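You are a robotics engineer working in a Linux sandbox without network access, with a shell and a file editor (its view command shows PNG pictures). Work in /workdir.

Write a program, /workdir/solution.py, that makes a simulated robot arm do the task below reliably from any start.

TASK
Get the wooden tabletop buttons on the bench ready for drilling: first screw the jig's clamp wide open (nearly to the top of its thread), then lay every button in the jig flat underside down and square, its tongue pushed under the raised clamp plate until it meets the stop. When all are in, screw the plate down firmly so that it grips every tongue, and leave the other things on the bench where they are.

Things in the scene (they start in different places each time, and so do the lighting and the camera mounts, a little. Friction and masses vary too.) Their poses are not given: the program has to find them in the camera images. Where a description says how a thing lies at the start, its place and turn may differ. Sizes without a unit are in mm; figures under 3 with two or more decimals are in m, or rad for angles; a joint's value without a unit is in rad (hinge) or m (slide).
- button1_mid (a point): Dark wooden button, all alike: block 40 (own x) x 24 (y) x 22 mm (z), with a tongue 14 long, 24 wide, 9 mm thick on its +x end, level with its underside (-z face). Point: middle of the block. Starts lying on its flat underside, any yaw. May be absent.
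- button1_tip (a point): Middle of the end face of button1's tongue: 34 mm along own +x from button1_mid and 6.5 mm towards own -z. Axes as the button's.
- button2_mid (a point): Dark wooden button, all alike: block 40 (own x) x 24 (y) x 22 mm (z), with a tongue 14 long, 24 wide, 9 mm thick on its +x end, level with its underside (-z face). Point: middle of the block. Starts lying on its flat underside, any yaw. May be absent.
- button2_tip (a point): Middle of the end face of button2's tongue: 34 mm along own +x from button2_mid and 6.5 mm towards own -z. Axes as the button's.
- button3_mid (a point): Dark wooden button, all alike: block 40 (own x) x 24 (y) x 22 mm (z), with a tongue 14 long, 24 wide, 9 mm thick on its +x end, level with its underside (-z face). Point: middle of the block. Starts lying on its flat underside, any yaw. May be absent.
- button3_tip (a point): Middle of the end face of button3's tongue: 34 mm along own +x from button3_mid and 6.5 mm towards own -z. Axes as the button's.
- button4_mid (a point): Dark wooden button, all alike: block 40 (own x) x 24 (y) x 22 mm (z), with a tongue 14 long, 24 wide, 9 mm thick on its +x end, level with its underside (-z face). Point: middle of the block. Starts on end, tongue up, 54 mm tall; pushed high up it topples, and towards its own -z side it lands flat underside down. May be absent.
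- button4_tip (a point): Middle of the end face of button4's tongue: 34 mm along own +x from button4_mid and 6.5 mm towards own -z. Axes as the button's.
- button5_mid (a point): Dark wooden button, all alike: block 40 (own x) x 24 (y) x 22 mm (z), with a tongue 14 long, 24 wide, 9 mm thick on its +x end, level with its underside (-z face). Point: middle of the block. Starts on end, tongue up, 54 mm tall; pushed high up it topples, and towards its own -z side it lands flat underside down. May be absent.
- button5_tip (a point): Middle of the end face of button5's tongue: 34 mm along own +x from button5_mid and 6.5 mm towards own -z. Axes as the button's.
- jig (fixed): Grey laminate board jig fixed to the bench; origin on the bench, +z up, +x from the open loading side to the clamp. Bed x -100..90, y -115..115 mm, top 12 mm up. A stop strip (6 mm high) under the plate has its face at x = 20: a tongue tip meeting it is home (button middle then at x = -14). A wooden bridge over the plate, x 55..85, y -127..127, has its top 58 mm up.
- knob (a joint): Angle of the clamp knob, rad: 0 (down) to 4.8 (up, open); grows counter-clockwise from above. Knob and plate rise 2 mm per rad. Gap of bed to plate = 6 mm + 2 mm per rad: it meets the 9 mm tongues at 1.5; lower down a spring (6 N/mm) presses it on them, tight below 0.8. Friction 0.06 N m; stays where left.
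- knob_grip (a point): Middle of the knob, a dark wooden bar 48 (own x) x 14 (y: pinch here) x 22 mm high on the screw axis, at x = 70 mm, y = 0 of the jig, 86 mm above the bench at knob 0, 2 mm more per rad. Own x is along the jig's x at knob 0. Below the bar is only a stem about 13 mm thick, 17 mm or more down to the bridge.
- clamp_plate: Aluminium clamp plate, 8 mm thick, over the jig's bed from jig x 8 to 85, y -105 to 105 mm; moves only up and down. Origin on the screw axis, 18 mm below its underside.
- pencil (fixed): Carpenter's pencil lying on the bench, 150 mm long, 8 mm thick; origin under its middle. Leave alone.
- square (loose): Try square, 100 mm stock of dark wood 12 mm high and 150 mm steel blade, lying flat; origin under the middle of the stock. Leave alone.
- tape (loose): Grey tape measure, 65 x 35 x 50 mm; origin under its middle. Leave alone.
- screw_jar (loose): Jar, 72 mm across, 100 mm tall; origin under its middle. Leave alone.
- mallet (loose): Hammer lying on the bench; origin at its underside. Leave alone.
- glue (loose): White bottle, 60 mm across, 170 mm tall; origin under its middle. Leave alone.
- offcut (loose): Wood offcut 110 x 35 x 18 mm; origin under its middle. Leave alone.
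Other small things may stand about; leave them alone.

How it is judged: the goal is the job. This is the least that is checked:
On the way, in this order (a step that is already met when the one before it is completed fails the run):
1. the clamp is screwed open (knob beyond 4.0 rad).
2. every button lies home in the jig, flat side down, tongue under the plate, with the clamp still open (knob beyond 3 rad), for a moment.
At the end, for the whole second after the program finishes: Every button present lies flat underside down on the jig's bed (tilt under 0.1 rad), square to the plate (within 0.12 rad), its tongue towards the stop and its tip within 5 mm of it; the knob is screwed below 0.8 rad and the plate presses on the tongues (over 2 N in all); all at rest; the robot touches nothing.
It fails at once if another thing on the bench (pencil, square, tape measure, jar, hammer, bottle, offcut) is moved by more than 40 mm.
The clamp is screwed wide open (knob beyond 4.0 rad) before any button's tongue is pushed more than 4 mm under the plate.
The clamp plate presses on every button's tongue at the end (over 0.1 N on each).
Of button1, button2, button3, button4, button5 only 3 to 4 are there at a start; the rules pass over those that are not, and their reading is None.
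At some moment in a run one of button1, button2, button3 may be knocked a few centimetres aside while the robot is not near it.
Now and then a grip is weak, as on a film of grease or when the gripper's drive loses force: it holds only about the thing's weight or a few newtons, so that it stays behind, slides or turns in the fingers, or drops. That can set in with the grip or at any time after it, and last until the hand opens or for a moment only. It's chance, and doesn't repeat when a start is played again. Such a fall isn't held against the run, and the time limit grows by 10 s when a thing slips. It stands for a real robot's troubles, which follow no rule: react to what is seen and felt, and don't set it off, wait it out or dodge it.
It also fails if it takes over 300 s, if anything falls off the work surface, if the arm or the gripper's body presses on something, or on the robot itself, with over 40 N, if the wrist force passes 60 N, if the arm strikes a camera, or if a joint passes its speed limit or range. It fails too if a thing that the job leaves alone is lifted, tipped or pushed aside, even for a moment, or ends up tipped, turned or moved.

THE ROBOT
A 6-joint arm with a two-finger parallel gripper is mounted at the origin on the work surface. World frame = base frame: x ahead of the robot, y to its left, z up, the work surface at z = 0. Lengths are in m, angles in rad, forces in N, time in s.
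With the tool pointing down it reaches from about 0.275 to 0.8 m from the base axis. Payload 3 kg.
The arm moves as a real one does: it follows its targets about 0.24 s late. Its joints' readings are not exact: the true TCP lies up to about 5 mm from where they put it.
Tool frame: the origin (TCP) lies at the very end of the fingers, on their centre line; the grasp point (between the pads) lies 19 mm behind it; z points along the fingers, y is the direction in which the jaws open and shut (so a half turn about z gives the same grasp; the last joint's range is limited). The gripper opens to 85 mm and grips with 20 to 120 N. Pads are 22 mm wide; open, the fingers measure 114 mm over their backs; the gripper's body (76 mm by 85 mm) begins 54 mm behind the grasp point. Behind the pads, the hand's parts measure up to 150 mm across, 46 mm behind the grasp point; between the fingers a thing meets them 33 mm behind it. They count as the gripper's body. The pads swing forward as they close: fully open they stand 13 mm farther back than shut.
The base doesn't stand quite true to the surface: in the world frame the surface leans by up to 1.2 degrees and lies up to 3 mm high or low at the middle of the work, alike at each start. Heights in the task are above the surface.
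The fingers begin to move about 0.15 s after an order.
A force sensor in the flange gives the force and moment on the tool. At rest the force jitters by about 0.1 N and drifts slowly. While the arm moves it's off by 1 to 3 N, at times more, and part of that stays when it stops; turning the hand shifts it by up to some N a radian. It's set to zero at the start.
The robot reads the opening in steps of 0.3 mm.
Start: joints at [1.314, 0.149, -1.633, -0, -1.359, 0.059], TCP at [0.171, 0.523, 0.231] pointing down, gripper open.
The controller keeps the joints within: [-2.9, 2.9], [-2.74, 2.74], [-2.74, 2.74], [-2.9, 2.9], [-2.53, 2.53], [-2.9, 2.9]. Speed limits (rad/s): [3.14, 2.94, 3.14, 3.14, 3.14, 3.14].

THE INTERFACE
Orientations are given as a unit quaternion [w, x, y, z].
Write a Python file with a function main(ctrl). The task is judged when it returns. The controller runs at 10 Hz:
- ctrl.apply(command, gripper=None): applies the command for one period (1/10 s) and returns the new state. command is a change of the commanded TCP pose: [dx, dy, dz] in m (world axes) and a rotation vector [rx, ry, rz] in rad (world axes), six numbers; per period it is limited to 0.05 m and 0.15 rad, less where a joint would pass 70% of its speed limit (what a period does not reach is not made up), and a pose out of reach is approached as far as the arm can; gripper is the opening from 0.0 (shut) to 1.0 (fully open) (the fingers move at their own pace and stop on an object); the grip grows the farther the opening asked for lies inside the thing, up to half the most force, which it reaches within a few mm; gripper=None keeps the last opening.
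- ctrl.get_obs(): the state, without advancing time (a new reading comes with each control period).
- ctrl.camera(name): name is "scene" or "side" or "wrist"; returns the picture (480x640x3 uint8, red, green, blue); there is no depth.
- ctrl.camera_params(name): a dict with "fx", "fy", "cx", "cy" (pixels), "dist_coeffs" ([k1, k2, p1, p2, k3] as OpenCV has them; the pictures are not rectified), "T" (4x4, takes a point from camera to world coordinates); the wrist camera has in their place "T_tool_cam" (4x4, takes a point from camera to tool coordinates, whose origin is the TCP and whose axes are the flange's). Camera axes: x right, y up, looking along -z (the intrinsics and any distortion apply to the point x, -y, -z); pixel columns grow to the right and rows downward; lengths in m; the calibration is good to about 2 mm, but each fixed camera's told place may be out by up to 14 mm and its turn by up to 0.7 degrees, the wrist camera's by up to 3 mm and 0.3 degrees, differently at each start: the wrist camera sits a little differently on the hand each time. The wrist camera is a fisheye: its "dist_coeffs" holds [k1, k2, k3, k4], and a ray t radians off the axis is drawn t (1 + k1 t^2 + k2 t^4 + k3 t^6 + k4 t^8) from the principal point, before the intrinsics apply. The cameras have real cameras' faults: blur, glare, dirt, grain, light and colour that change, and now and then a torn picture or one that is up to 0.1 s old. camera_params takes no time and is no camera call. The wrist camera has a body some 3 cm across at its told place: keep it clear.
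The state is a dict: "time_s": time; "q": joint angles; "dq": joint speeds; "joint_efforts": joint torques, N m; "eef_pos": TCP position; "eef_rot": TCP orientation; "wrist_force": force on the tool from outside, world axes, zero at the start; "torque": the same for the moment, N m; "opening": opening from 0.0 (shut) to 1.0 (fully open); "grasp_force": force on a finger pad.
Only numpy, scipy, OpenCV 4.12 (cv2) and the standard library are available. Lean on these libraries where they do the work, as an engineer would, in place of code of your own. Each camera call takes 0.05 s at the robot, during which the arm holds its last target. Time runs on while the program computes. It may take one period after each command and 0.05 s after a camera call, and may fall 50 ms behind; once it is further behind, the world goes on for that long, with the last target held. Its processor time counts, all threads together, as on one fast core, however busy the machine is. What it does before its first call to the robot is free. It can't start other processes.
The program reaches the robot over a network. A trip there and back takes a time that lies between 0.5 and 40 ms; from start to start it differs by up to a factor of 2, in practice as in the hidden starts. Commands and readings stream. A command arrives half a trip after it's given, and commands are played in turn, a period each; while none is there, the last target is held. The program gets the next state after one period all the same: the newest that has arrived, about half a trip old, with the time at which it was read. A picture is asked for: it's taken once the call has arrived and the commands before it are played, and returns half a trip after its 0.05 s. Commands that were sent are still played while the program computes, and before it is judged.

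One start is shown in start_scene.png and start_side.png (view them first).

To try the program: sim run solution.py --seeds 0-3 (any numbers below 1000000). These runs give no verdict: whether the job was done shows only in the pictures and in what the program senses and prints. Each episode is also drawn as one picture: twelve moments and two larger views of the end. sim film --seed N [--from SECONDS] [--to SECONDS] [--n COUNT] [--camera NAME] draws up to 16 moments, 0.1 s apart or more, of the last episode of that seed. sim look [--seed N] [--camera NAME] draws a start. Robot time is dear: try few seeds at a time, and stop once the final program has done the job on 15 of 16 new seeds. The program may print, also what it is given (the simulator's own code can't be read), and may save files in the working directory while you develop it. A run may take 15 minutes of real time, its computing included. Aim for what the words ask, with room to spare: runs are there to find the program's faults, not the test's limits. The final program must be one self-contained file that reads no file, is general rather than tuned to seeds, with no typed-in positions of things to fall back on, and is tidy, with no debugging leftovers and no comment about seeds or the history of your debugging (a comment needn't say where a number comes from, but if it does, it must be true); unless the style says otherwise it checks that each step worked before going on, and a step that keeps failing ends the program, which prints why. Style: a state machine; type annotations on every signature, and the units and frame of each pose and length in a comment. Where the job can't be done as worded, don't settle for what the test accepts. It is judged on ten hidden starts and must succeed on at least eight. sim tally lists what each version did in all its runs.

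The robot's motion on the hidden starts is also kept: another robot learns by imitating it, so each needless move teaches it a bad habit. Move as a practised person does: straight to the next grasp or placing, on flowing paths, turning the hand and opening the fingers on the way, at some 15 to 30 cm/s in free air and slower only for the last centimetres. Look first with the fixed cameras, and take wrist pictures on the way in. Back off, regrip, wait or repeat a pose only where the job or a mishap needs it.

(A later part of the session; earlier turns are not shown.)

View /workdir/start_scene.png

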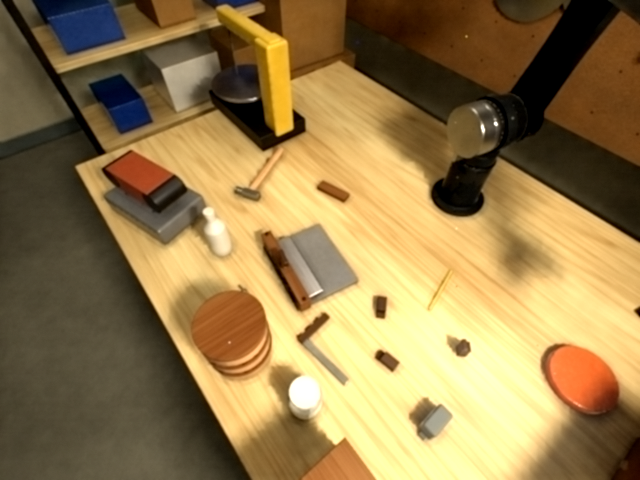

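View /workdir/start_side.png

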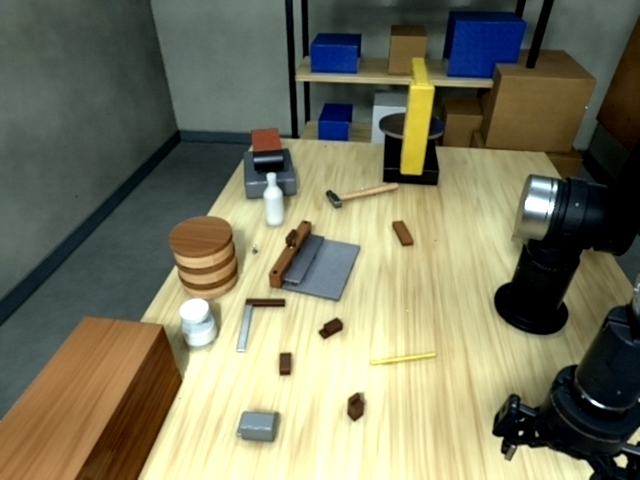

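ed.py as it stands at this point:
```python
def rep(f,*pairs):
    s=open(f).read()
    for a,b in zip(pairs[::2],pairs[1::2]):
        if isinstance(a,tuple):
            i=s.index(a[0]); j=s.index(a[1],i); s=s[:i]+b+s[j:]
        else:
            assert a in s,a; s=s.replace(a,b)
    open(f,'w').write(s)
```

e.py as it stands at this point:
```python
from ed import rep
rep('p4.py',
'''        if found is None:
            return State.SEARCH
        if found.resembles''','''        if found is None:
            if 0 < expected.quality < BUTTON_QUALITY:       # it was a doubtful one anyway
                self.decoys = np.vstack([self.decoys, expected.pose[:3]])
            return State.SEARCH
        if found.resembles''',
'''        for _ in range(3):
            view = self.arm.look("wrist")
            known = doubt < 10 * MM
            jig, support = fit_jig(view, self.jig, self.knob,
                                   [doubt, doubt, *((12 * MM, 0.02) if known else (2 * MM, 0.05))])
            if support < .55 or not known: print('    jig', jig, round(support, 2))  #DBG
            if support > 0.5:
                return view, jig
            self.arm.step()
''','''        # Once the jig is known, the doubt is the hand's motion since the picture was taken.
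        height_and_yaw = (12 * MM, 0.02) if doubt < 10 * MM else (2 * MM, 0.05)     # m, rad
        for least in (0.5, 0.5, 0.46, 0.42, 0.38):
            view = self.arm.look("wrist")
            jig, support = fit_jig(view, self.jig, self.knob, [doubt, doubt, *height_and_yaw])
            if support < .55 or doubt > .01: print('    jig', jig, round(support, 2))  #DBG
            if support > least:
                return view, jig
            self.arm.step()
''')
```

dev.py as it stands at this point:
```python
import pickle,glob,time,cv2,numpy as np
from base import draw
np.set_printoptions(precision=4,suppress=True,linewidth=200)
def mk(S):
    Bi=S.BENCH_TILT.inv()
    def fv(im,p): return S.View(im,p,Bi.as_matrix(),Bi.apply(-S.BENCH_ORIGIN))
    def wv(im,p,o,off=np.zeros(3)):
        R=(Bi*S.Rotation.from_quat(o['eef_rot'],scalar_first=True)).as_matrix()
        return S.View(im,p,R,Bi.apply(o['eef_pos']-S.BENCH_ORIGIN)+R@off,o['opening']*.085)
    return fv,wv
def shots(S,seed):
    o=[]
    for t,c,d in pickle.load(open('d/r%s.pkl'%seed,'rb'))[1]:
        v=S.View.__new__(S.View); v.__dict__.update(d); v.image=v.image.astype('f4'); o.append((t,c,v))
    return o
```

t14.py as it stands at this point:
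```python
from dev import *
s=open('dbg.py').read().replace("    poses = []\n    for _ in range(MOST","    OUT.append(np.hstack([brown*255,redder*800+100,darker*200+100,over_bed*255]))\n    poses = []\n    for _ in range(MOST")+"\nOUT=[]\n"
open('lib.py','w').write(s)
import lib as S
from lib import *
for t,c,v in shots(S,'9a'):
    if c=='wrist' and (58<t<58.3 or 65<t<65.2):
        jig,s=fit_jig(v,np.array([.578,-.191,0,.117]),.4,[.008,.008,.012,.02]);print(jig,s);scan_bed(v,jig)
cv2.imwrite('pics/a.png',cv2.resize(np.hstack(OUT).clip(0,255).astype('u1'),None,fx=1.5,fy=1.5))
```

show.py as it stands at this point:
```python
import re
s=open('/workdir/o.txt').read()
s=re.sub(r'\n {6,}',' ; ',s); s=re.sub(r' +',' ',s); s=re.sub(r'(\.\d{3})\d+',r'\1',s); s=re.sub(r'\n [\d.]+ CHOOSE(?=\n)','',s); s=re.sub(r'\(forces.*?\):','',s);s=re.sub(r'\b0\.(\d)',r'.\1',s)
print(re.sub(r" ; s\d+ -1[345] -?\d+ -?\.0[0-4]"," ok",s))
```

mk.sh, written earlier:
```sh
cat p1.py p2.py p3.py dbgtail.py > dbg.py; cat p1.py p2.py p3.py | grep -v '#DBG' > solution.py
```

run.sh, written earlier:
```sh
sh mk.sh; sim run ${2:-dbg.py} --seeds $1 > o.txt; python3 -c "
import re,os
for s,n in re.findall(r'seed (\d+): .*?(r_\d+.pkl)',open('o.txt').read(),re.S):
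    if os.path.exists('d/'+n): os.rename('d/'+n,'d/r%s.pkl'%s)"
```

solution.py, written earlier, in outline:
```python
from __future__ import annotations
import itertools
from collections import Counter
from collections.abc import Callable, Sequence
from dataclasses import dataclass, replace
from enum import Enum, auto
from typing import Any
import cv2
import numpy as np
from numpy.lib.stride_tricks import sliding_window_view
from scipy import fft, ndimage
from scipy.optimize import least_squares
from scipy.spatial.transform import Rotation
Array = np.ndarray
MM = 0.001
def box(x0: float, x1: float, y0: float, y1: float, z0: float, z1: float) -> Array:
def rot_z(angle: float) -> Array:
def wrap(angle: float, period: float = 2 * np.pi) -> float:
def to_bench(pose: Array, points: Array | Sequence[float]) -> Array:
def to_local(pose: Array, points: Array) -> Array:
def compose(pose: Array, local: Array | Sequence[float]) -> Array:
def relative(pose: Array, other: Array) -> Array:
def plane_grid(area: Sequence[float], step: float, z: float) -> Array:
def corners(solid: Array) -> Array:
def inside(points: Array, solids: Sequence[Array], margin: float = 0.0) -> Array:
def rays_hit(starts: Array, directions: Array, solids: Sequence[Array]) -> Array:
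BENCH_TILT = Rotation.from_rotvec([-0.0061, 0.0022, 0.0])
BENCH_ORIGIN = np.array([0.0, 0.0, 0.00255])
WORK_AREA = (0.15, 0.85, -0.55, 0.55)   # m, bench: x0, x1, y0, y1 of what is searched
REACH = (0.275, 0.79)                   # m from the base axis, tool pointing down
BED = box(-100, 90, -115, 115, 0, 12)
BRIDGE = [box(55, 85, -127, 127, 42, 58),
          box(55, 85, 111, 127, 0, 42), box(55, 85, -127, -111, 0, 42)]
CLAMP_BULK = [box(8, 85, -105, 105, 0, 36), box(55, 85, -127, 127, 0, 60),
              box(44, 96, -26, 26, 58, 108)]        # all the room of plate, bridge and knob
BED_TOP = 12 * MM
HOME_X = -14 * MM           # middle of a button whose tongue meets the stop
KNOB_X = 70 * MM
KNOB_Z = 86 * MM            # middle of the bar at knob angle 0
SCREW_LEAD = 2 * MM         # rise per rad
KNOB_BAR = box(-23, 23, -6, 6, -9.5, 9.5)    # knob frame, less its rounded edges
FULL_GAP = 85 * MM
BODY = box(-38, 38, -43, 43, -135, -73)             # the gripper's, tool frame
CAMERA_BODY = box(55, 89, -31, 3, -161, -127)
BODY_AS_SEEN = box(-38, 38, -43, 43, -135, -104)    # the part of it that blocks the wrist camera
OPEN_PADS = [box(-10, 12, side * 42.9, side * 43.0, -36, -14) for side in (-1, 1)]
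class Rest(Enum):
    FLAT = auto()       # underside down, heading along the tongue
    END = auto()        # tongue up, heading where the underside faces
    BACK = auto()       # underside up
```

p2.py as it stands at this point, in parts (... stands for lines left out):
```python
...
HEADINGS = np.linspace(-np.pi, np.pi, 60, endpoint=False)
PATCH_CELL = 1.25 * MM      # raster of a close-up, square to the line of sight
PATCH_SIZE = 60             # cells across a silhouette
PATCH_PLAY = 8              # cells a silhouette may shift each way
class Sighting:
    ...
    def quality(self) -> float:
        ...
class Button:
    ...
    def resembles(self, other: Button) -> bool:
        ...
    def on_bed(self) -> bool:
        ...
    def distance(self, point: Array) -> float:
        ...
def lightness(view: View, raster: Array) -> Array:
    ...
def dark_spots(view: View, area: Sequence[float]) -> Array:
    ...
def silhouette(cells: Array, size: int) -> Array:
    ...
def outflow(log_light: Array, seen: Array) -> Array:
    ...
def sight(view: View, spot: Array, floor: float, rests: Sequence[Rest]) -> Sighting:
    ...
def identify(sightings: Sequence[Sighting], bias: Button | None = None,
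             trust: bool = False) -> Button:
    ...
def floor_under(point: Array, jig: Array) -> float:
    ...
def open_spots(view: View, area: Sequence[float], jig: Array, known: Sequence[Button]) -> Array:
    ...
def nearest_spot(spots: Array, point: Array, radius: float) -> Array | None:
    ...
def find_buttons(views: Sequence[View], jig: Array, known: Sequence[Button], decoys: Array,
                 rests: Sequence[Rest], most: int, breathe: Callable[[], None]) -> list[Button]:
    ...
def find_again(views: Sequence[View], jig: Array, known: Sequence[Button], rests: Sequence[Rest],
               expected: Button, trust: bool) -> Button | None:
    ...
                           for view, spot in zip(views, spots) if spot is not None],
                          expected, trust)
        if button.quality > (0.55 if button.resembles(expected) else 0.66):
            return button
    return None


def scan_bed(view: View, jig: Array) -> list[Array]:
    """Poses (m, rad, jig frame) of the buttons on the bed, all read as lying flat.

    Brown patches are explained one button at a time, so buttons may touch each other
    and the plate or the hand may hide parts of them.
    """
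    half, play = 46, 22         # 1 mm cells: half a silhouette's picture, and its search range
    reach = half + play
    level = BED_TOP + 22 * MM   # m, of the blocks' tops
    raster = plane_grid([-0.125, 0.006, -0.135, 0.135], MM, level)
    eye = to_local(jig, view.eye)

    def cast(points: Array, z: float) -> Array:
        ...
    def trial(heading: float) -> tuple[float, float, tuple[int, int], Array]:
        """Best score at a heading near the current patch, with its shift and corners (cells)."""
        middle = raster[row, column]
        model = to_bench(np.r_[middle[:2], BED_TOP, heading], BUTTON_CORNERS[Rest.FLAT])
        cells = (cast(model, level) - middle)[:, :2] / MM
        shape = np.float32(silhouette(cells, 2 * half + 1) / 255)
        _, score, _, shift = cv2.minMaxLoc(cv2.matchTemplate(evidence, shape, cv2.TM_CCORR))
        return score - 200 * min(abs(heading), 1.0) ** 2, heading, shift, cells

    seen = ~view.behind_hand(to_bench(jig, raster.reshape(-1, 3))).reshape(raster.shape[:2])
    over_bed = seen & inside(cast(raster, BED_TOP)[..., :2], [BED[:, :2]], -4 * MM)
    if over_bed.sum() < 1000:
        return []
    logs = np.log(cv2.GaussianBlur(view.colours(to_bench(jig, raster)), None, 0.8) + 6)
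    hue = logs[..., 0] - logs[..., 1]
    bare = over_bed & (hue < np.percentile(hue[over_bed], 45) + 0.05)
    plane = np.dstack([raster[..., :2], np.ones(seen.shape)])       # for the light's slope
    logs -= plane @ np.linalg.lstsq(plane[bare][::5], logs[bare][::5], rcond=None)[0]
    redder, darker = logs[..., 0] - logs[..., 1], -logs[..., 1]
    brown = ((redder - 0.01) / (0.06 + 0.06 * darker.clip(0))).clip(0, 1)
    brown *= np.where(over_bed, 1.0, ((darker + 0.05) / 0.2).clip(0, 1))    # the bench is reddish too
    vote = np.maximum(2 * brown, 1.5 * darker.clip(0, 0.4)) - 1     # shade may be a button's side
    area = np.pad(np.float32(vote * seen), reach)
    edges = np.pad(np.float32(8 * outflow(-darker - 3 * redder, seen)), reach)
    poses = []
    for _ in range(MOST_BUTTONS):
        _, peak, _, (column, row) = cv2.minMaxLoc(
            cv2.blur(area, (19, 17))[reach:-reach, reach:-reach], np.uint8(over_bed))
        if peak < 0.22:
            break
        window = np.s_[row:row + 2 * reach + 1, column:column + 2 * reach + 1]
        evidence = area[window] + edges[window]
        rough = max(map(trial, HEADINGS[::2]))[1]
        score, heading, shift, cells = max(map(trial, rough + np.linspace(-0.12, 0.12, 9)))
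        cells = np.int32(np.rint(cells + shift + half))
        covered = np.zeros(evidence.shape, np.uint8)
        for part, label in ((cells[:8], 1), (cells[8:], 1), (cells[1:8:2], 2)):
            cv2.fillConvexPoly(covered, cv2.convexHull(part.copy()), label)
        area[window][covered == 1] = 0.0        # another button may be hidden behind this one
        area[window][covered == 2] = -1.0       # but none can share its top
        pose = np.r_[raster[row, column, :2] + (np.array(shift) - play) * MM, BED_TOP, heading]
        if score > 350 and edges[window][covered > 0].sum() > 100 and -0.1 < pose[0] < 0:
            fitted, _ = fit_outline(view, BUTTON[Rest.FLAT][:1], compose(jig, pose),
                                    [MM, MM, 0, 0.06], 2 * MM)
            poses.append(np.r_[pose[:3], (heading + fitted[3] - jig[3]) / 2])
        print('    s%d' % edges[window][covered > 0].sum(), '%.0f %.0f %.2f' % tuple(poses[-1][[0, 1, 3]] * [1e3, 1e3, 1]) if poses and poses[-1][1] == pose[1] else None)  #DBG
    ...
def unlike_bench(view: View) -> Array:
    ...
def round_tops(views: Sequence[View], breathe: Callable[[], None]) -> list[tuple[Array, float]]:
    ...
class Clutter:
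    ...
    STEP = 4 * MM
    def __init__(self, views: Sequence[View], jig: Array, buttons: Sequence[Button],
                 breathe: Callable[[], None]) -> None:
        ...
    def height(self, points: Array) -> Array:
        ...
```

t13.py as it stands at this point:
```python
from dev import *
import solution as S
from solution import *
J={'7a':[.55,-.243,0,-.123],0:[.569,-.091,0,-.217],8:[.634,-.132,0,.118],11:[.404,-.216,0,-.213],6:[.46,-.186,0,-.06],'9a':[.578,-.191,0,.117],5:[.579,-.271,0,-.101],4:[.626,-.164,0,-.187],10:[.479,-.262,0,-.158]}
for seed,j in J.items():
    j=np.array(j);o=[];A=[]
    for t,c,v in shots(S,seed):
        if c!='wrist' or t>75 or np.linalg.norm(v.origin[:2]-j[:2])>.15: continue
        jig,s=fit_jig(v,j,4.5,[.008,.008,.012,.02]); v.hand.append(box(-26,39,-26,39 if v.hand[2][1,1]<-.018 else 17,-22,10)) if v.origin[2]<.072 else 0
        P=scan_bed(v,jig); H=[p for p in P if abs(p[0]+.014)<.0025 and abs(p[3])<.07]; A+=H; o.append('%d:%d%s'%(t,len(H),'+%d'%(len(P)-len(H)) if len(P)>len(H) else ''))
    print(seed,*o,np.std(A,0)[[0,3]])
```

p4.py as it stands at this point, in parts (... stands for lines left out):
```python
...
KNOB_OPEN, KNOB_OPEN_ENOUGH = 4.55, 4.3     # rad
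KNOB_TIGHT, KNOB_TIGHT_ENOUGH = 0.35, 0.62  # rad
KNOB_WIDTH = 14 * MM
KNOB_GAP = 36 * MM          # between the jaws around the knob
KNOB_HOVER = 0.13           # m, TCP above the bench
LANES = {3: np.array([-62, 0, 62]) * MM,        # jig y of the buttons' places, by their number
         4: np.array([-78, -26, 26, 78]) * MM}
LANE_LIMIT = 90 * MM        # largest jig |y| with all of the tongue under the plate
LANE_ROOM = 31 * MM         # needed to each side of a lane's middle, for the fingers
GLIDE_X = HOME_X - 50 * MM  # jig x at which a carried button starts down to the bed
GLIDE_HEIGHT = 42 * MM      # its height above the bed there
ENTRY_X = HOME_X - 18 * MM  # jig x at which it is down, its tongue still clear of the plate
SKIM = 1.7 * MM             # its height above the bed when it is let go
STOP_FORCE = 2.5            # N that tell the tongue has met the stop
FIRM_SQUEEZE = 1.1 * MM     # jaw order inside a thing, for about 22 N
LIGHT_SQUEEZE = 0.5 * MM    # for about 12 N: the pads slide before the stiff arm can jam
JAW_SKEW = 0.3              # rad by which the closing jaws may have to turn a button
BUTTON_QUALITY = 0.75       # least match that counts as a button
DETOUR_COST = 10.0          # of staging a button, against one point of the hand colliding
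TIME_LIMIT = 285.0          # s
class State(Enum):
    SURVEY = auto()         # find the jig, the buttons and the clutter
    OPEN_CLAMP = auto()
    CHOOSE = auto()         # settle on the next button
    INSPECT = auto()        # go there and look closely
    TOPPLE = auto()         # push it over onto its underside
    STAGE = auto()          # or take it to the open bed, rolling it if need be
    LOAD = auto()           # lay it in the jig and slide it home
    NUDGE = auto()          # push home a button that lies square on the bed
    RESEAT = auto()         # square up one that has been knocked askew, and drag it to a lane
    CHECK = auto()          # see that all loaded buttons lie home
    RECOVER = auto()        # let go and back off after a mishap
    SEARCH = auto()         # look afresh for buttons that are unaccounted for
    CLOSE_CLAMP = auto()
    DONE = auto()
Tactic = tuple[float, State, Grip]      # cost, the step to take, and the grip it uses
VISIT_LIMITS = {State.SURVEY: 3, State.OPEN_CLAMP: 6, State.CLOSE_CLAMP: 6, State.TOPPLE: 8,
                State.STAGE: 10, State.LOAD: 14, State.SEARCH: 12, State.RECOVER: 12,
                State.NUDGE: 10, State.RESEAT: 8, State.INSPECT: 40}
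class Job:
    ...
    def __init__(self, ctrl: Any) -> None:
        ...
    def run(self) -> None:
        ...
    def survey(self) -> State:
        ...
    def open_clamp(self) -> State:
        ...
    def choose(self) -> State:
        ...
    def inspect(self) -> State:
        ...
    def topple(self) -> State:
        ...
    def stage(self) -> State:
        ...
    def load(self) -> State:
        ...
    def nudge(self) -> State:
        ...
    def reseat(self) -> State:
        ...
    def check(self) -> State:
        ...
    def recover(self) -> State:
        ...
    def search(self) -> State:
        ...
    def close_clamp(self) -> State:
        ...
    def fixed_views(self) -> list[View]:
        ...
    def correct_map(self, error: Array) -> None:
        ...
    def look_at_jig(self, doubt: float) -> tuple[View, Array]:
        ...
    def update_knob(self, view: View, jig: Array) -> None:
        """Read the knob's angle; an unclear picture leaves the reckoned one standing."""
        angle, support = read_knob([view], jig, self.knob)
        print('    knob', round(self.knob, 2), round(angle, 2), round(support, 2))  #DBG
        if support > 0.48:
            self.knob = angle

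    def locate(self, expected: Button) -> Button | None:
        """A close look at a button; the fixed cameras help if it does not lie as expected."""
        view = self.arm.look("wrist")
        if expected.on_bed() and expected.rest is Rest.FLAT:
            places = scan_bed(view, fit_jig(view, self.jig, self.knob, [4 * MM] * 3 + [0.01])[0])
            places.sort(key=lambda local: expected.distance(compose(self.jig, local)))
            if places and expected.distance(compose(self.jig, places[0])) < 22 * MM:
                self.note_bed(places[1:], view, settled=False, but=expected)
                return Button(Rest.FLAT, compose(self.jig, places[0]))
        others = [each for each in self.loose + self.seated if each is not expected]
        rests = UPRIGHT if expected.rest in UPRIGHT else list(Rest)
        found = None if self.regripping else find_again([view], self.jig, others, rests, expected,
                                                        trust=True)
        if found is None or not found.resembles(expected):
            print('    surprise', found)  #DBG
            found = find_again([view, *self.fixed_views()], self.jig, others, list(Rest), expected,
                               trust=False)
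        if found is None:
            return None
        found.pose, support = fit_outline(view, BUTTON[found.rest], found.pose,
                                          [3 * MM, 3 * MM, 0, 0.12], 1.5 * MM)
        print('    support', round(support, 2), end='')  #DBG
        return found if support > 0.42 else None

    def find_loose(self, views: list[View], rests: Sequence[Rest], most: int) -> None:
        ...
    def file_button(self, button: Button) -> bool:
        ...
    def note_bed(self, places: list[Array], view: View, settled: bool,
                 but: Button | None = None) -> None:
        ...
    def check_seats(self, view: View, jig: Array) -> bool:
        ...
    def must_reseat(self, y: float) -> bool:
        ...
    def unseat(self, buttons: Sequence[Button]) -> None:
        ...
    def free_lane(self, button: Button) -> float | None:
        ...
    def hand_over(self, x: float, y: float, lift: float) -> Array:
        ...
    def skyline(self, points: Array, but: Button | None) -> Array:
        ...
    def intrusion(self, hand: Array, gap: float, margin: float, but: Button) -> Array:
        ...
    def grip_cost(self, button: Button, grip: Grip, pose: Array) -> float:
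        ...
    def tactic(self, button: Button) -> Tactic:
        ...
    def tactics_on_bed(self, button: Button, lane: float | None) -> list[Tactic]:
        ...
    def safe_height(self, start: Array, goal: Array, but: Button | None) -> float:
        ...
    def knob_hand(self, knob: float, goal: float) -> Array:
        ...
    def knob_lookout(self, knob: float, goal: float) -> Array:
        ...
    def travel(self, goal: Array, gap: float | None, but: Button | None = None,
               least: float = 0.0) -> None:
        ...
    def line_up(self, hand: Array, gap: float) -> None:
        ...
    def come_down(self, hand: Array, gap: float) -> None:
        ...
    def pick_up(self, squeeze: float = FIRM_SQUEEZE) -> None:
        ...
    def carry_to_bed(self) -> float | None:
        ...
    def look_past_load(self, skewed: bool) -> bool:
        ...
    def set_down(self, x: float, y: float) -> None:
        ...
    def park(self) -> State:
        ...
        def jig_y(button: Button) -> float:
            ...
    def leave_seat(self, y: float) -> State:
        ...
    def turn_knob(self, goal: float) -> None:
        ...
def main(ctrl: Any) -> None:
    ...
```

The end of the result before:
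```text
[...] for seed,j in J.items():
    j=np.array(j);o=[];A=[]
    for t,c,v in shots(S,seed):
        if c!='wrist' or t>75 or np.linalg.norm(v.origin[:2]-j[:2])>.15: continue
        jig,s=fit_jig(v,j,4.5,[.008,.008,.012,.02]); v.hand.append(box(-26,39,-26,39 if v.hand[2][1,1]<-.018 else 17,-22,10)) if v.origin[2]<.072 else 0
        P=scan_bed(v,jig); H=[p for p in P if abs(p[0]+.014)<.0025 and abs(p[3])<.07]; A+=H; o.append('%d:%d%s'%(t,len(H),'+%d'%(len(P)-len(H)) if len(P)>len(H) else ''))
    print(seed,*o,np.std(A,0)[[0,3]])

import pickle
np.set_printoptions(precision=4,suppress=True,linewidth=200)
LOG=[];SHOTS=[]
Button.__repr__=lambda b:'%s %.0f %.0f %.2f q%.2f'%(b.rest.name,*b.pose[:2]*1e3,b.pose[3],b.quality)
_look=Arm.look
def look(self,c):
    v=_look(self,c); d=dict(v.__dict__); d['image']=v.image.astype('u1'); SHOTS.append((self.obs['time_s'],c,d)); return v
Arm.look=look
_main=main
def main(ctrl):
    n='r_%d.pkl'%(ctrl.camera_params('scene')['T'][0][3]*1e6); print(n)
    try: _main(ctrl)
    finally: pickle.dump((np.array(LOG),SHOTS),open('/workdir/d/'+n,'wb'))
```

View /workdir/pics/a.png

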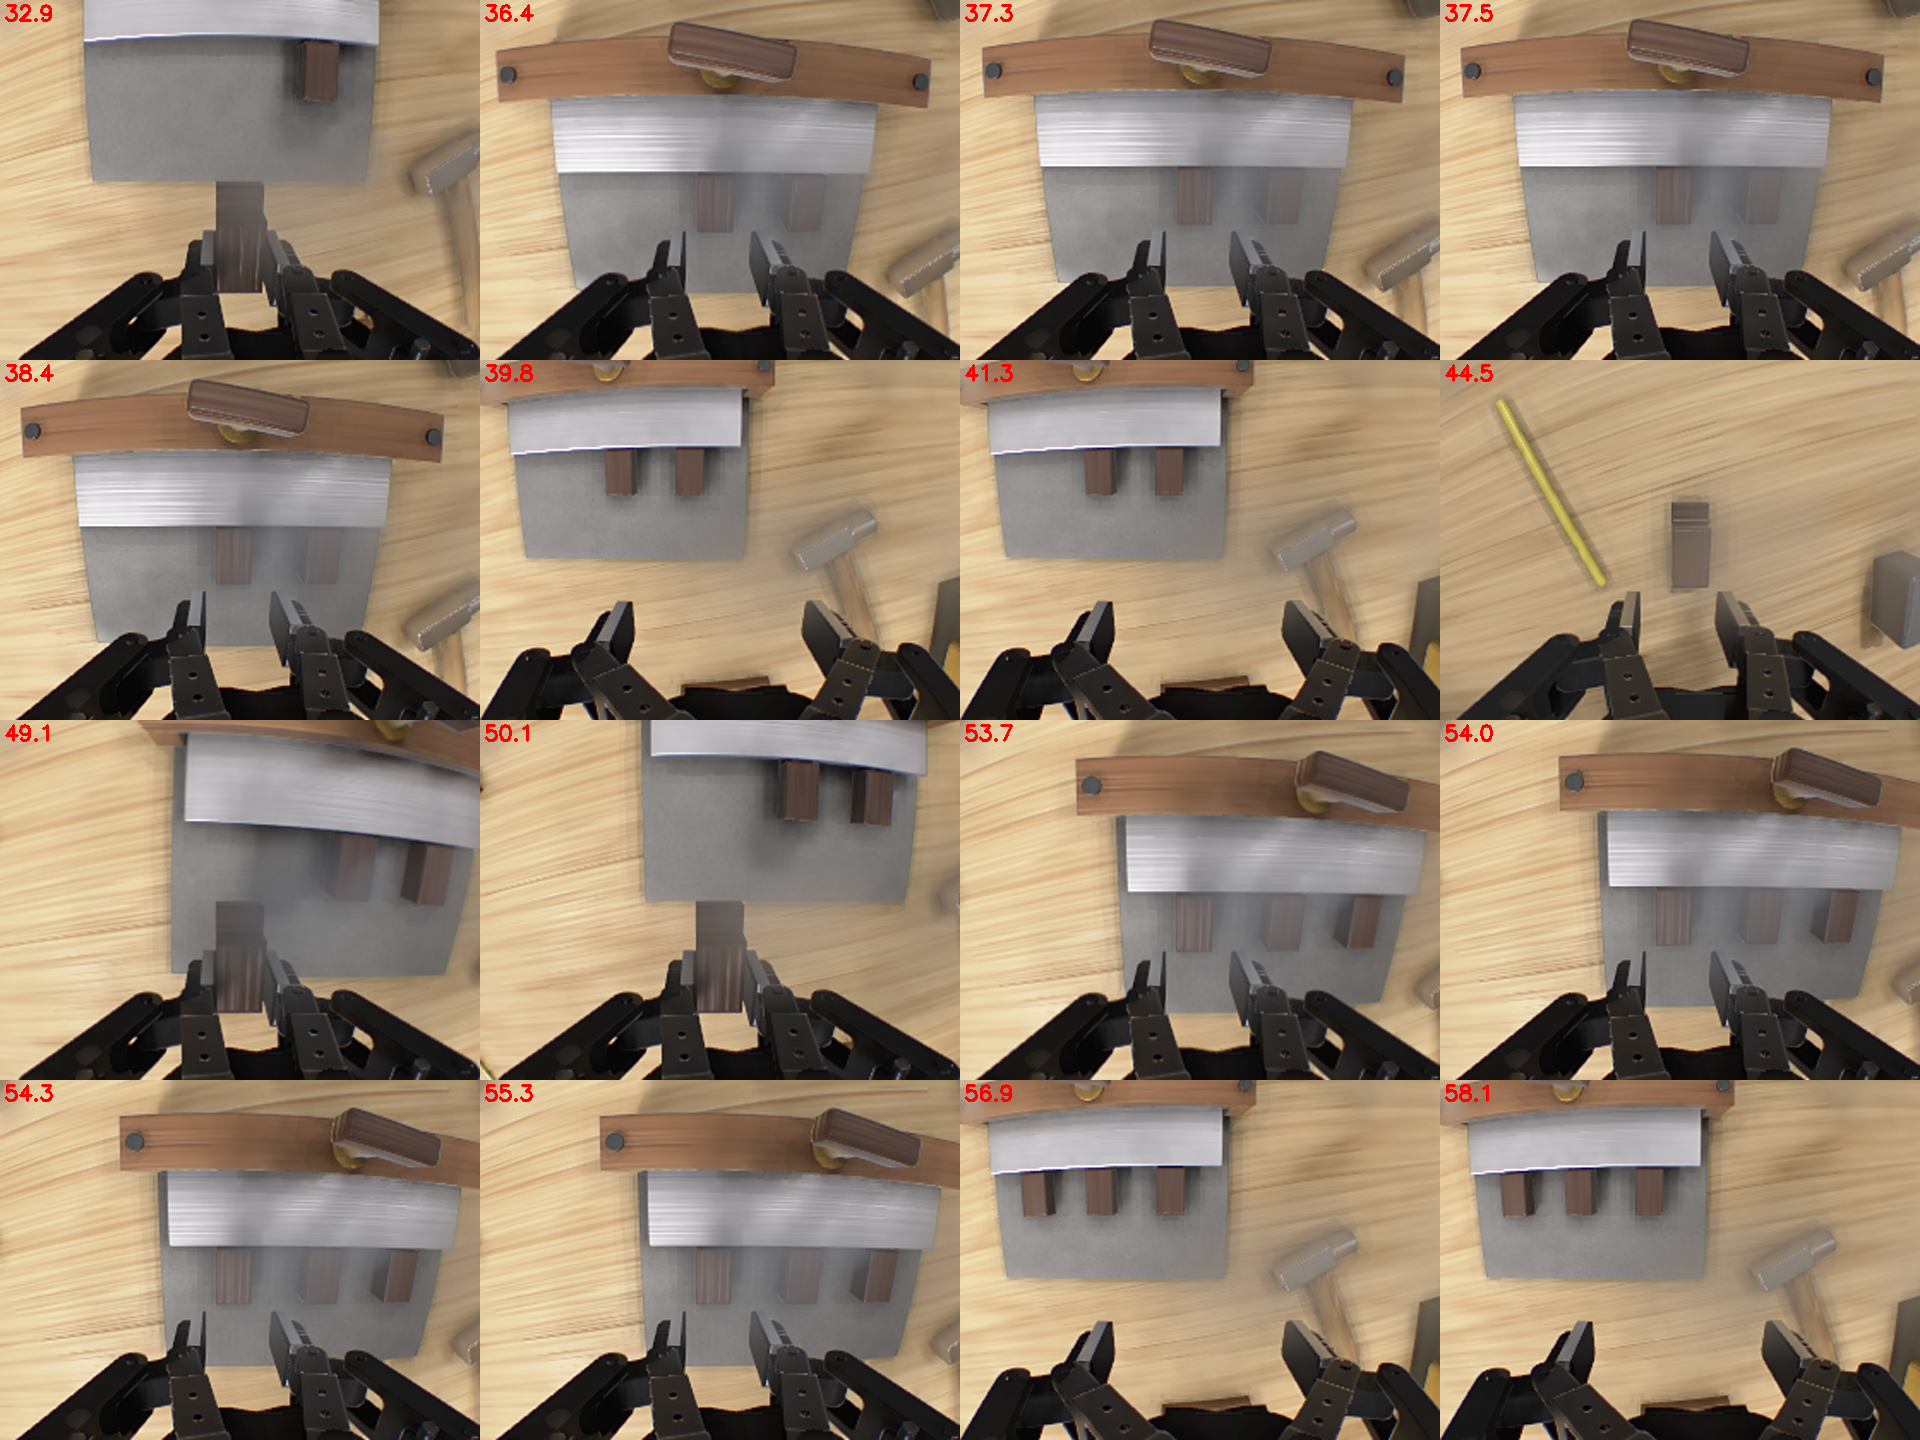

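```bash
cd /workdir && cat > e.py <<'E'
from ed import rep
rep('p2.py','def scan_bed(view: View, jig: Array) -> list[Array]:','def scan_bed(view: View, jig: Array, gain: float = 1.0) -> list[Array]:',
'''    and the plate or the hand may hide parts of them.
''','''    and the plate or the hand may hide parts of them.  `gain` heightens the contrast.
''',
'redder, darker = logs[..., 0] - logs[..., 1], -logs[..., 1]','redder, darker = gain * (logs[..., 0] - logs[..., 1]), -gain * logs[..., 1]')
E
python3 e.py; sh mk.sh; cat > t14.py <<'E'
from dev import *
import solution as S
from solution import *
j=np.array([.589,-.261,0,-.206])
for t,c,v in shots(S,100):
    if c!='wrist' or t<20 or np.linalg.norm(v.origin[:2]-j[:2])>.15: continue
    jig,s=fit_jig(v,j,4.5,[.008,.008,.012,.02]); v.hand.append(box(-26,39,-26,17,-22,10)) if v.origin[2]<.072 else 0
    print('%.1f'%t,*[[ '%.0f %.0f %.2f'%(p[0]*1e3,p[1]*1e3,p[3]) for p in scan_bed(v,jig,g)] for g in (1,1.8,2.5)])
E
python3 t14.py
```

```text
22.3 [] ['-14 -61 0.01'] ['-14 -61 -0.00']
22.7 ['-14 -61 0.01'] ['-15 -61 0.01'] ['-15 -61 0.01']
31.9 [] ['-14 -62 -0.02'] ['-14 -62 -0.02']
32.9 ['-15 -63 -0.03'] ['-15 -63 -0.03'] ['-15 -63 -0.03']
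36.4 ['-14 1 0.02'] ['-14 1 0.00', '-14 -62 0.00'] ['-14 1 0.00', '-14 -62 0.00']
37.3 ['-14 1 0.02'] ['-14 1 0.00', '-14 -62 0.01'] ['-14 1 0.00', '-14 -62 0.01']
37.5 ['-14 1 0.01'] ['-14 1 0.01', '-14 -62 0.01'] ['-14 1 -0.00', '-14 -62 0.01']
38.4 ['-14 1 0.01'] ['-14 1 -0.00', '-14 -62 0.01'] ['-14 1 -0.00', '-14 -62 0.01']
39.8 ['-15 -62 0.00', '-15 1 0.03'] ['-15 -62 0.00', '-15 1 0.01'] ['-15 -62 0.00', '-15 1 0.01']
41.3 ['-15 -62 -0.02', '-15 1 0.02'] ['-15 -62 -0.02', '-15 1 0.02'] ['-15 -62 -0.02', '-15 1 0.02']
49.1 ['-14 -62 0.04'] ['-15 -62 0.04', '-14 0 -0.01'] ['-15 -62 0.02', '-14 0 -0.02']
50.1 ['-15 -62 -0.05', '-14 -1 -0.02'] ['-15 -62 -0.05', '-15 -1 -0.02'] ['-15 -62 -0.05', '-15 -1 -0.02']
53.7 ['-15 -62 0.00', '-14 63 0.02'] ['-15 -62 0.00', '-14 62 0.00', '-13 0 0.01'] ['-15 -63 0.00', '-14 63 0.02', '-14 0 0.01']
54.0 ['-14 -62 -0.01', '-14 63 0.01'] ['-15 -62 0.00', '-14 62 -0.00', '-14 0 0.02'] ['-15 -62 -0.01', '-14 63 -0.00', '-14 0 0.02']
54.3 ['-14 -62 -0.01', '-14 63 0.01'] ['-15 -62 -0.01', '-14 63 0.01', '-14 0 0.02'] ['-15 -62 0.00', '-14 63 0.01', '-14 0 0.02']
55.3 ['-14 -62 0.00', '-14 63 0.01'] ['-15 -62 -0.01', '-14 63 0.01', '-14 0 0.01'] ['-15 -62 -0.01', '-14 63 0.01', '-14 0 0.01']
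56.9 ['-15 -62 -0.02', '-14 1 0.02', '-14 62 0.00'] ['-15 -62 -0.02', '-15 1 0.02', '-14 62 0.00'] ['-15 -62 -0.02', '-15 1 0.02', '-15 62 0.00']
58.1 ['-15 -62 -0.02', '-14 1 0.02', '-14 62 0.01'] ['-15 -62 -0.02', '-15 1 0.02', '-14 62 0.01'] ['-15 -62 -0.02', '-15 1 0.02', '-14 62 0.01']
66.1 ['-15 -62 -0.01', '-14 1 0.02', '-14 62 0.00'] ['-15 -62 -0.01', '-15 1 0.02', '-14 62 0.00'] ['-15 -62 -0.01', '-15 1 0.02', '-15 62 0.02']
```

```bash
cd /workdir && python3 t13.py; sed 's/scan_bed(v,jig)/scan_bed(v,jig,2.2)/' t13.py > t15.py; python3 t15.py
```

```text
7a 4:0 11:0 24:0+1 25:0+1 28:0 36:0+1 37:0+1 38:0 45:0 52:0+1 57:1 67:1 70:2 [0.0004 0.0072]
0 4:0 10:0 18:1 27:1 30:2 37:2 40:3 47:3 50:4 58:4 [0.0006 0.0116]
8 4:0 11:0 20:1 28:1 31:2 39:2 42:3 50:3 53:4 61:4 [0.0005 0.0166]
11 4:0 11:0 20:1 28:1 31:2 44:2 47:3 54:3 57:2+1 59:3+1 64:4 72:4 [0.0004 0.0204]
6 4:0 10:0 19:1 28:0+1 31:1+1 33:1 37:1 41:2 50:2 53:3 61:3 [0.0006 0.0203]
9a 4:0 11:0 22:1 31:1 34:2 40:1 44:2+1 49:3 58:3 58:3 65:2 65:2 66:2 73:3 73:3 [0.0003 0.0184]
5 4:0 11:0 22:1 30:1 33:2 42:2 45:3 53:0 57:3+1 62:4 71:4 [0.0005 0.0082]
4 4:0 11:0 19:1 27:1 30:2 38:2 41:3 50:3 53:4 61:4 [0.0005 0.0142]
10 4:0 10:0 21:1 29:1 32:2 42:2 46:2+1 51:3 59:3 [0.0005 0.0131]
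7a 4:0 11:0 24:0+1 25:0+1 28:0+1 36:0+1 37:0+1 38:0+2 45:0+1 52:0+1 57:1 67:1 70:2 [0.0004 0.01  ]
0 4:0 10:0 18:1 27:1 30:2 37:2 40:3 47:3 50:4 58:4 [0.0007 0.0133]
8 4:0 11:0 20:1 28:1 31:2 39:2 42:3 50:3 53:4 61:4 [0.0005 0.0171]
11 4:0 11:0 20:1+1 28:1 31:2 44:2 47:3 54:3 57:2+1 59:3+1 64:4 72:4 [0.0005 0.0194]
6 4:0 10:0 19:1 28:0+1 31:1+1 33:1 37:1 41:2 50:2 53:3 61:3 [0.0006 0.0185]
9a 4:0 11:0 22:1 31:1 34:2 40:1 44:2+1 49:3 58:3 58:3 65:2 65:2 66:2 73:3 73:3 [0.0005 0.0169]
5 4:0 11:0 22:1 30:1 33:2 42:2 45:3 53:0 57:3+1 62:4 71:4 [0.0003 0.0098]
4 4:0 11:0 19:1 27:1 30:2 38:2 41:3 50:3 53:4 61:4 [0.0004 0.0158]
10 4:0 10:0 21:1 29:1 32:2 42:2 46:2+1 51:3 59:3 [0.0003 0.0143]
```

```bash
cd /workdir && sed -i 's/scan_bed(/self.read_bed(/' p4.py && cat > e.py <<'E'
from ed import rep
rep('p4.py','''    def locate(self''','''    def read_bed(self, view: View, jig: Array) -> list[Array]:
        """Poses (m, rad, jig frame) of the buttons on the bed, even under a smudge on the lens.

        `jig` is the jig's bench pose (m, rad) as `view` has it.
        """
        def near(button: Button, local: Array) -> bool:
            return button.distance(compose(self.jig, local)) < 10 * MM

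        places = scan_bed(view, jig)
        known = [each for each in self.seated + self.loose if each.on_bed()]
        if len(places) < len(known):
            missed = [each for each in known if not any(near(each, local) for local in places)]
            places += [local for local in scan_bed(view, jig, gain=2.2)
                       if any(near(each, local) for each in missed)]
        return places

    def locate(self''',
'''            places = self.read_bed(view, fit_jig(view, self.jig, self.knob, [4 * MM] * 3 + [0.01])[0])
''','''            jig, _ = fit_jig(view, self.jig, self.knob, [4 * MM, 4 * MM, 4 * MM, 0.01])
            places = self.read_bed(view, jig)
''')
E
python3 e.py; sh run.sh 104-107 && python3 show.py
```

```text
seed 104: ran (77.88 s, 2.95 s of it while the program computed)
 peaks  {'wrist_N': 19.55, 'joint_speed': .5}
 printed:
 r_904997.pkl
 .0 SURVEY ; | [ .561 -.254 -0. .204] | .774 | [.002 .001 .001] | END 537 329 -.94 q0.86 | FLAT 533 100 1.88 q0.84 | FLAT 630 77 -.73 q0.81 | END 553 423 .63 q0.78 | FLAT 616 177 -2.62 q0.70 ; jig [ .565 -.258 .001 .202] .65 ; knob 1.57 .74 .71
 4.9 OPEN_CLAMP ; grip 13.7 11 ; knob 4.54 4.52 .7
 11.1 INSPECT ; support .62 FLAT 634 73 -.73 q0.81 -> FLAT 638 66 -.65 q0.69 ; cost .0
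 14.0 LOAD ; grip 23.4 22 ; felt -12.4
 20.8 CHECK ok
 20.8 INSPECT ; support .61 FLAT 541 89 1.88 q0.84 -> FLAT 537 95 1.91 q0.77 ; cost .0
 23.4 LOAD ; grip 23.4 22 ok ; felt -12.8
 30.1 CHECK ok ok
 30.2 INSPECT ; support .59 END 557 418 .63 q0.78 -> END 556 421 .56 q0.59 ; cost .0
 33.7 TOPPLE
 34.8 INSPECT ; support .63 FLAT 583 437 .56 q0.59 -> FLAT 583 436 .55 q0.68 ; cost .0
 35.6 LOAD ; grip 23.4 22 ok ok ; felt -12.1
 44.1 CHECK ok ok ; s457 -45 -17 -.15 ; s398 None ok ok ok
 44.5 INSPECT ; support .52 END 540 327 -.94 q0.86 -> END 547 319 -.94 q0.64 ; cost 10.002
 47.7 STAGE ; grip 23.4 26
 STAGE: the grip slipped
 50.1 RECOVER
 51.3 SEARCH ; | END 545 315 -.94 q0.89 | BACK 477 -125 .21 q0.43
 51.9 INSPECT ; support .58 END 545 315 -.94 q0.89 -> END 545 316 -.95 q0.74 ; cost 10.008
 53.9 STAGE ; grip 23.4 26 ok ok ; s494 None ok ok ok ; s496 None
 60.8 INSPECT ; support .59 END 472 -198 .20 q0.74 -> END 472 -198 .22 q0.69 ; cost .0
 61.6 TOPPLE
 62.8 INSPECT ok ok ; s918 -49 79 .00 ok ; FLAT 502 -191 .22 q0.69 -> FLAT 502 -191 .21 q0.00 ; cost .0
 63.6 NUDGE ; felt [-.044 .079 .020 0. ]
 68.1 CHECK ok ok ok ok ok ok ok
 68.1 CHOOSE ; 
 68.7 CLOSE_CLAMP ; grip 13.7 11 ; knob .37 .39 .71 ok ok ok ok
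 Done: all buttons lie home and the clamp is tight.
seed 105: ran (68.16 s, 3.24 s of it while the program computed)
 peaks  {'wrist_N': 19.95, 'joint_speed': .58}
 printed:
 r_879071.pkl
 .0 SURVEY ; | [ .43 -.221 0. .004] | 1.007 | [ .000 -.001 .000] | FLAT 481 181 2.72 q0.91 | FLAT 540 101 -2.72 q0.90 | FLAT 616 189 2.41 q0.86 | END 542 222 -2.09 q0.85 | FLAT 671 58 .42 q0.62 ; jig [ .439 -.216 .000 .002] .71 ; knob 1.57 .97 .74
 4.7 OPEN_CLAMP ; grip 13.7 11 ; knob 4.55 4.56 .74
 10.7 INSPECT ; support .78 FLAT 550 106 -2.72 q0.90 -> FLAT 551 102 -2.70 q0.73 ; cost .0
 14.8 LOAD ; grip 23.4 22 ; inhand [ .000 -.000 -0. .010] .73 ; felt -15.0
 22.6 CHECK ok
 22.6 INSPECT ; support .76 FLAT 492 182 2.72 q0.91 -> FLAT 494 183 2.72 q0.75 ; cost .0
 25.8 LOAD ; grip 23.4 22 ok ; felt -14.2
 33.0 CHECK ok ok
 33.0 INSPECT ; surprise None ; surprise None ; support .64 FLAT 630 191 2.41 q0.86 -> FLAT 597 200 2.27 q0.75 ; cost .0
 37.9 INSPECT ; support .74 FLAT 597 200 2.27 q0.75 -> FLAT 596 201 2.26 q0.65 ; cost .0
 39.8 LOAD ; grip 23.4 22 ok ok ; felt -13.4
 46.8 CHECK ok ok ok
 46.9 INSPECT ; support .62 END 556 223 -2.09 q0.85 -> END 550 223 -2.00 q0.74 ; cost .0
 49.8 TOPPLE
 50.9 INSPECT ; support .77 FLAT 538 195 -2.00 q0.74 -> FLAT 538 195 -1.97 q0.81 ; cost .0
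 51.7 LOAD ; grip 23.4 22 ok ; s839 -15 -27 -.06 ok ; felt -14.1
 58.4 CHECK ok ok ok ok
 58.4 CHOOSE ; 
 58.9 CLOSE_CLAMP ; grip 13.7 12 ; knob .37 .35 .75 ok ok ok ok
 Done: all buttons lie home and the clamp is tight.
seed 106: ran (60.38 s, 1.48 s of it while the program computed)
 peaks  {'wrist_N': 26.76, 'joint_speed': .49}
 printed:
 r_870576.pkl
 .0 SURVEY ; | [ .610 -.116 0. .005] | 1.199 | [.001 .000 .001] | END 505 128 -1.78 q0.90 | FLAT 429 310 .21 q0.89 | END 632 132 -2.83 q0.88 | FLAT 700 90 .73 q0.70 | FLAT 731 116 .73 q0.68 ; jig [ .611 -.117 0. -.010] .72 ; knob 1.57 1.2 .67
 4.5 OPEN_CLAMP ; grip 13.7 11 ; knob 4.55 4.53 .65
 10.3 INSPECT ; support .78 END 633 131 -2.83 q0.88 -> END 633 130 -2.88 q0.80 ; cost .0
 14.3 TOPPLE
 15.5 INSPECT ; support .79 FLAT 603 122 -2.88 q0.80 -> FLAT 604 123 -2.87 q0.78 ; cost .0
 16.3 LOAD ; grip 23.4 22 ; inhand [ .000 0. -0. -.001 ] .8 ; felt -13.7
 23.9 CHECK ok
 23.9 INSPECT ; support .77 FLAT 430 308 .21 q0.89 -> FLAT 432 310 .20 q0.82 ; cost .0
 26.8 LOAD ; grip 23.4 22 ok ; felt -13.0
 34.1 CHECK ok ok
 34.1 INSPECT ; support .77 END 508 128 -1.78 q0.90 -> END 507 127 -1.82 q0.78 ; cost 10.827
 36.1 STAGE ; grip 21.3 24
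 42.1 INSPECT ; support .77 END 532 -54 -.01 q0.78 -> END 533 -54 -.00 q0.83 ; cost .0
 44.2 TOPPLE
 45.3 INSPECT ok ok ; s1020 -50 61 -.01 ; FLAT 564 -54 -.00 q0.83 -> FLAT 562 -56 -.02 q0.00 ; cost .0
 46.1 NUDGE ; felt [-.045 .061 .020 -.001]
 50.6 CHECK ok ok ok
 50.7 CHOOSE ; | FLAT 506 -96 2.83 q0.55 | FLAT 232 -446 -3.14 q0.52 | FLAT 452 -385 -2.20 q0.49 | FLAT 581 -286 -1.47 q0.47
 52.0 CLOSE_CLAMP ; grip 13.7 11 ; knob .37 .35 .75 ok ok ok
 Done: all buttons lie home and the clamp is tight.
seed 107: ran (66.11 s, 1.53 s of it while the program computed)
 peaks  {'wrist_N': 24.84, 'joint_speed': .57}
 printed:
 r_904026.pkl
 .0 SURVEY ; | [ .479 -.259 -0. .103] | 1.239 | [ .000 -.000 -.000] | END 563 362 -.21 q0.93 | END 591 227 .10 q0.91 | FLAT 450 201 -.73 q0.90 | FLAT 520 442 -3.04 q0.69 | FLAT 289 -218 -1.05 q0.69 ; jig [ .469 -.267 -.000 .101] .74 ; knob 1.57 1.24 .72
 4.7 OPEN_CLAMP ; grip 13.7 11 ; knob 4.55 4.57 .75
 10.8 INSPECT ; support .78 FLAT 441 193 -.73 q0.90 -> FLAT 447 195 -.72 q0.87 ; cost .0
 13.7 LOAD ; grip 23.4 22 ; felt -14.5
 20.4 CHECK ok
 20.5 INSPECT ; support .79 END 588 222 .10 q0.91 -> END 591 218 .03 q0.85 ; cost .0
 24.1 TOPPLE
 25.2 INSPECT ; support .77 FLAT 622 219 .03 q0.85 -> FLAT 622 219 .02 q0.85 ; cost .0
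 26.4 LOAD ; grip 23.4 22 ; s718 -16 -75 .34 ; felt -12.0
 33.9 CHECK ; s878 -16 -75 .33 ok
 33.9 INSPECT ; s788 -16 -75 .33 ok ; FLAT 461 -343 .44 q0.00 -> FLAT 461 -343 .43 q0.00 ; cost 1.0
 35.2 RESEAT ; grip 23.6 9
 38.7 INSPECT ; s726 -22 -63 .00 ok ; FLAT 454 -331 .10 q0.00 -> FLAT 454 -332 .10 q0.00 ; cost .0
 39.6 NUDGE ; felt [-.045 -.062 .020 .000]
 43.2 CHECK ok ok
 43.2 INSPECT ; support .78 END 563 353 -.21 q0.93 -> END 564 355 -.21 q0.87 ; cost .0
 46.8 TOPPLE
 48.0 INSPECT ; support .77 FLAT 595 349 -.21 q0.87 -> FLAT 594 348 -.21 q0.85 ; cost .0
 48.7 LOAD ; grip 23.4 22 ok ok ; felt -13.7
 56.2 CHECK ok ok ok
 56.3 CHOOSE ; | FLAT 247 -456 2.93 q0.62 | END 223 -509 -.94 q0.54 | END 439 -400 2.20 q0.46 | FLAT 416 -586 1.26 q0.42
 57.5 CLOSE_CLAMP ; grip 13.7 12 ; knob .37 .35 .77 ok ok ok
 Done: all buttons lie home and the clamp is tight.
seed 104 drawn, picture: /workdir/pics/film_51_104.png
seed 105 drawn, picture: /workdir/pics/film_51_105.png
seed 106 drawn, picture: /workdir/pics/film_51_106.png
seed 107 drawn, picture: /workdir/pics/film_51_107.png
4 run
```

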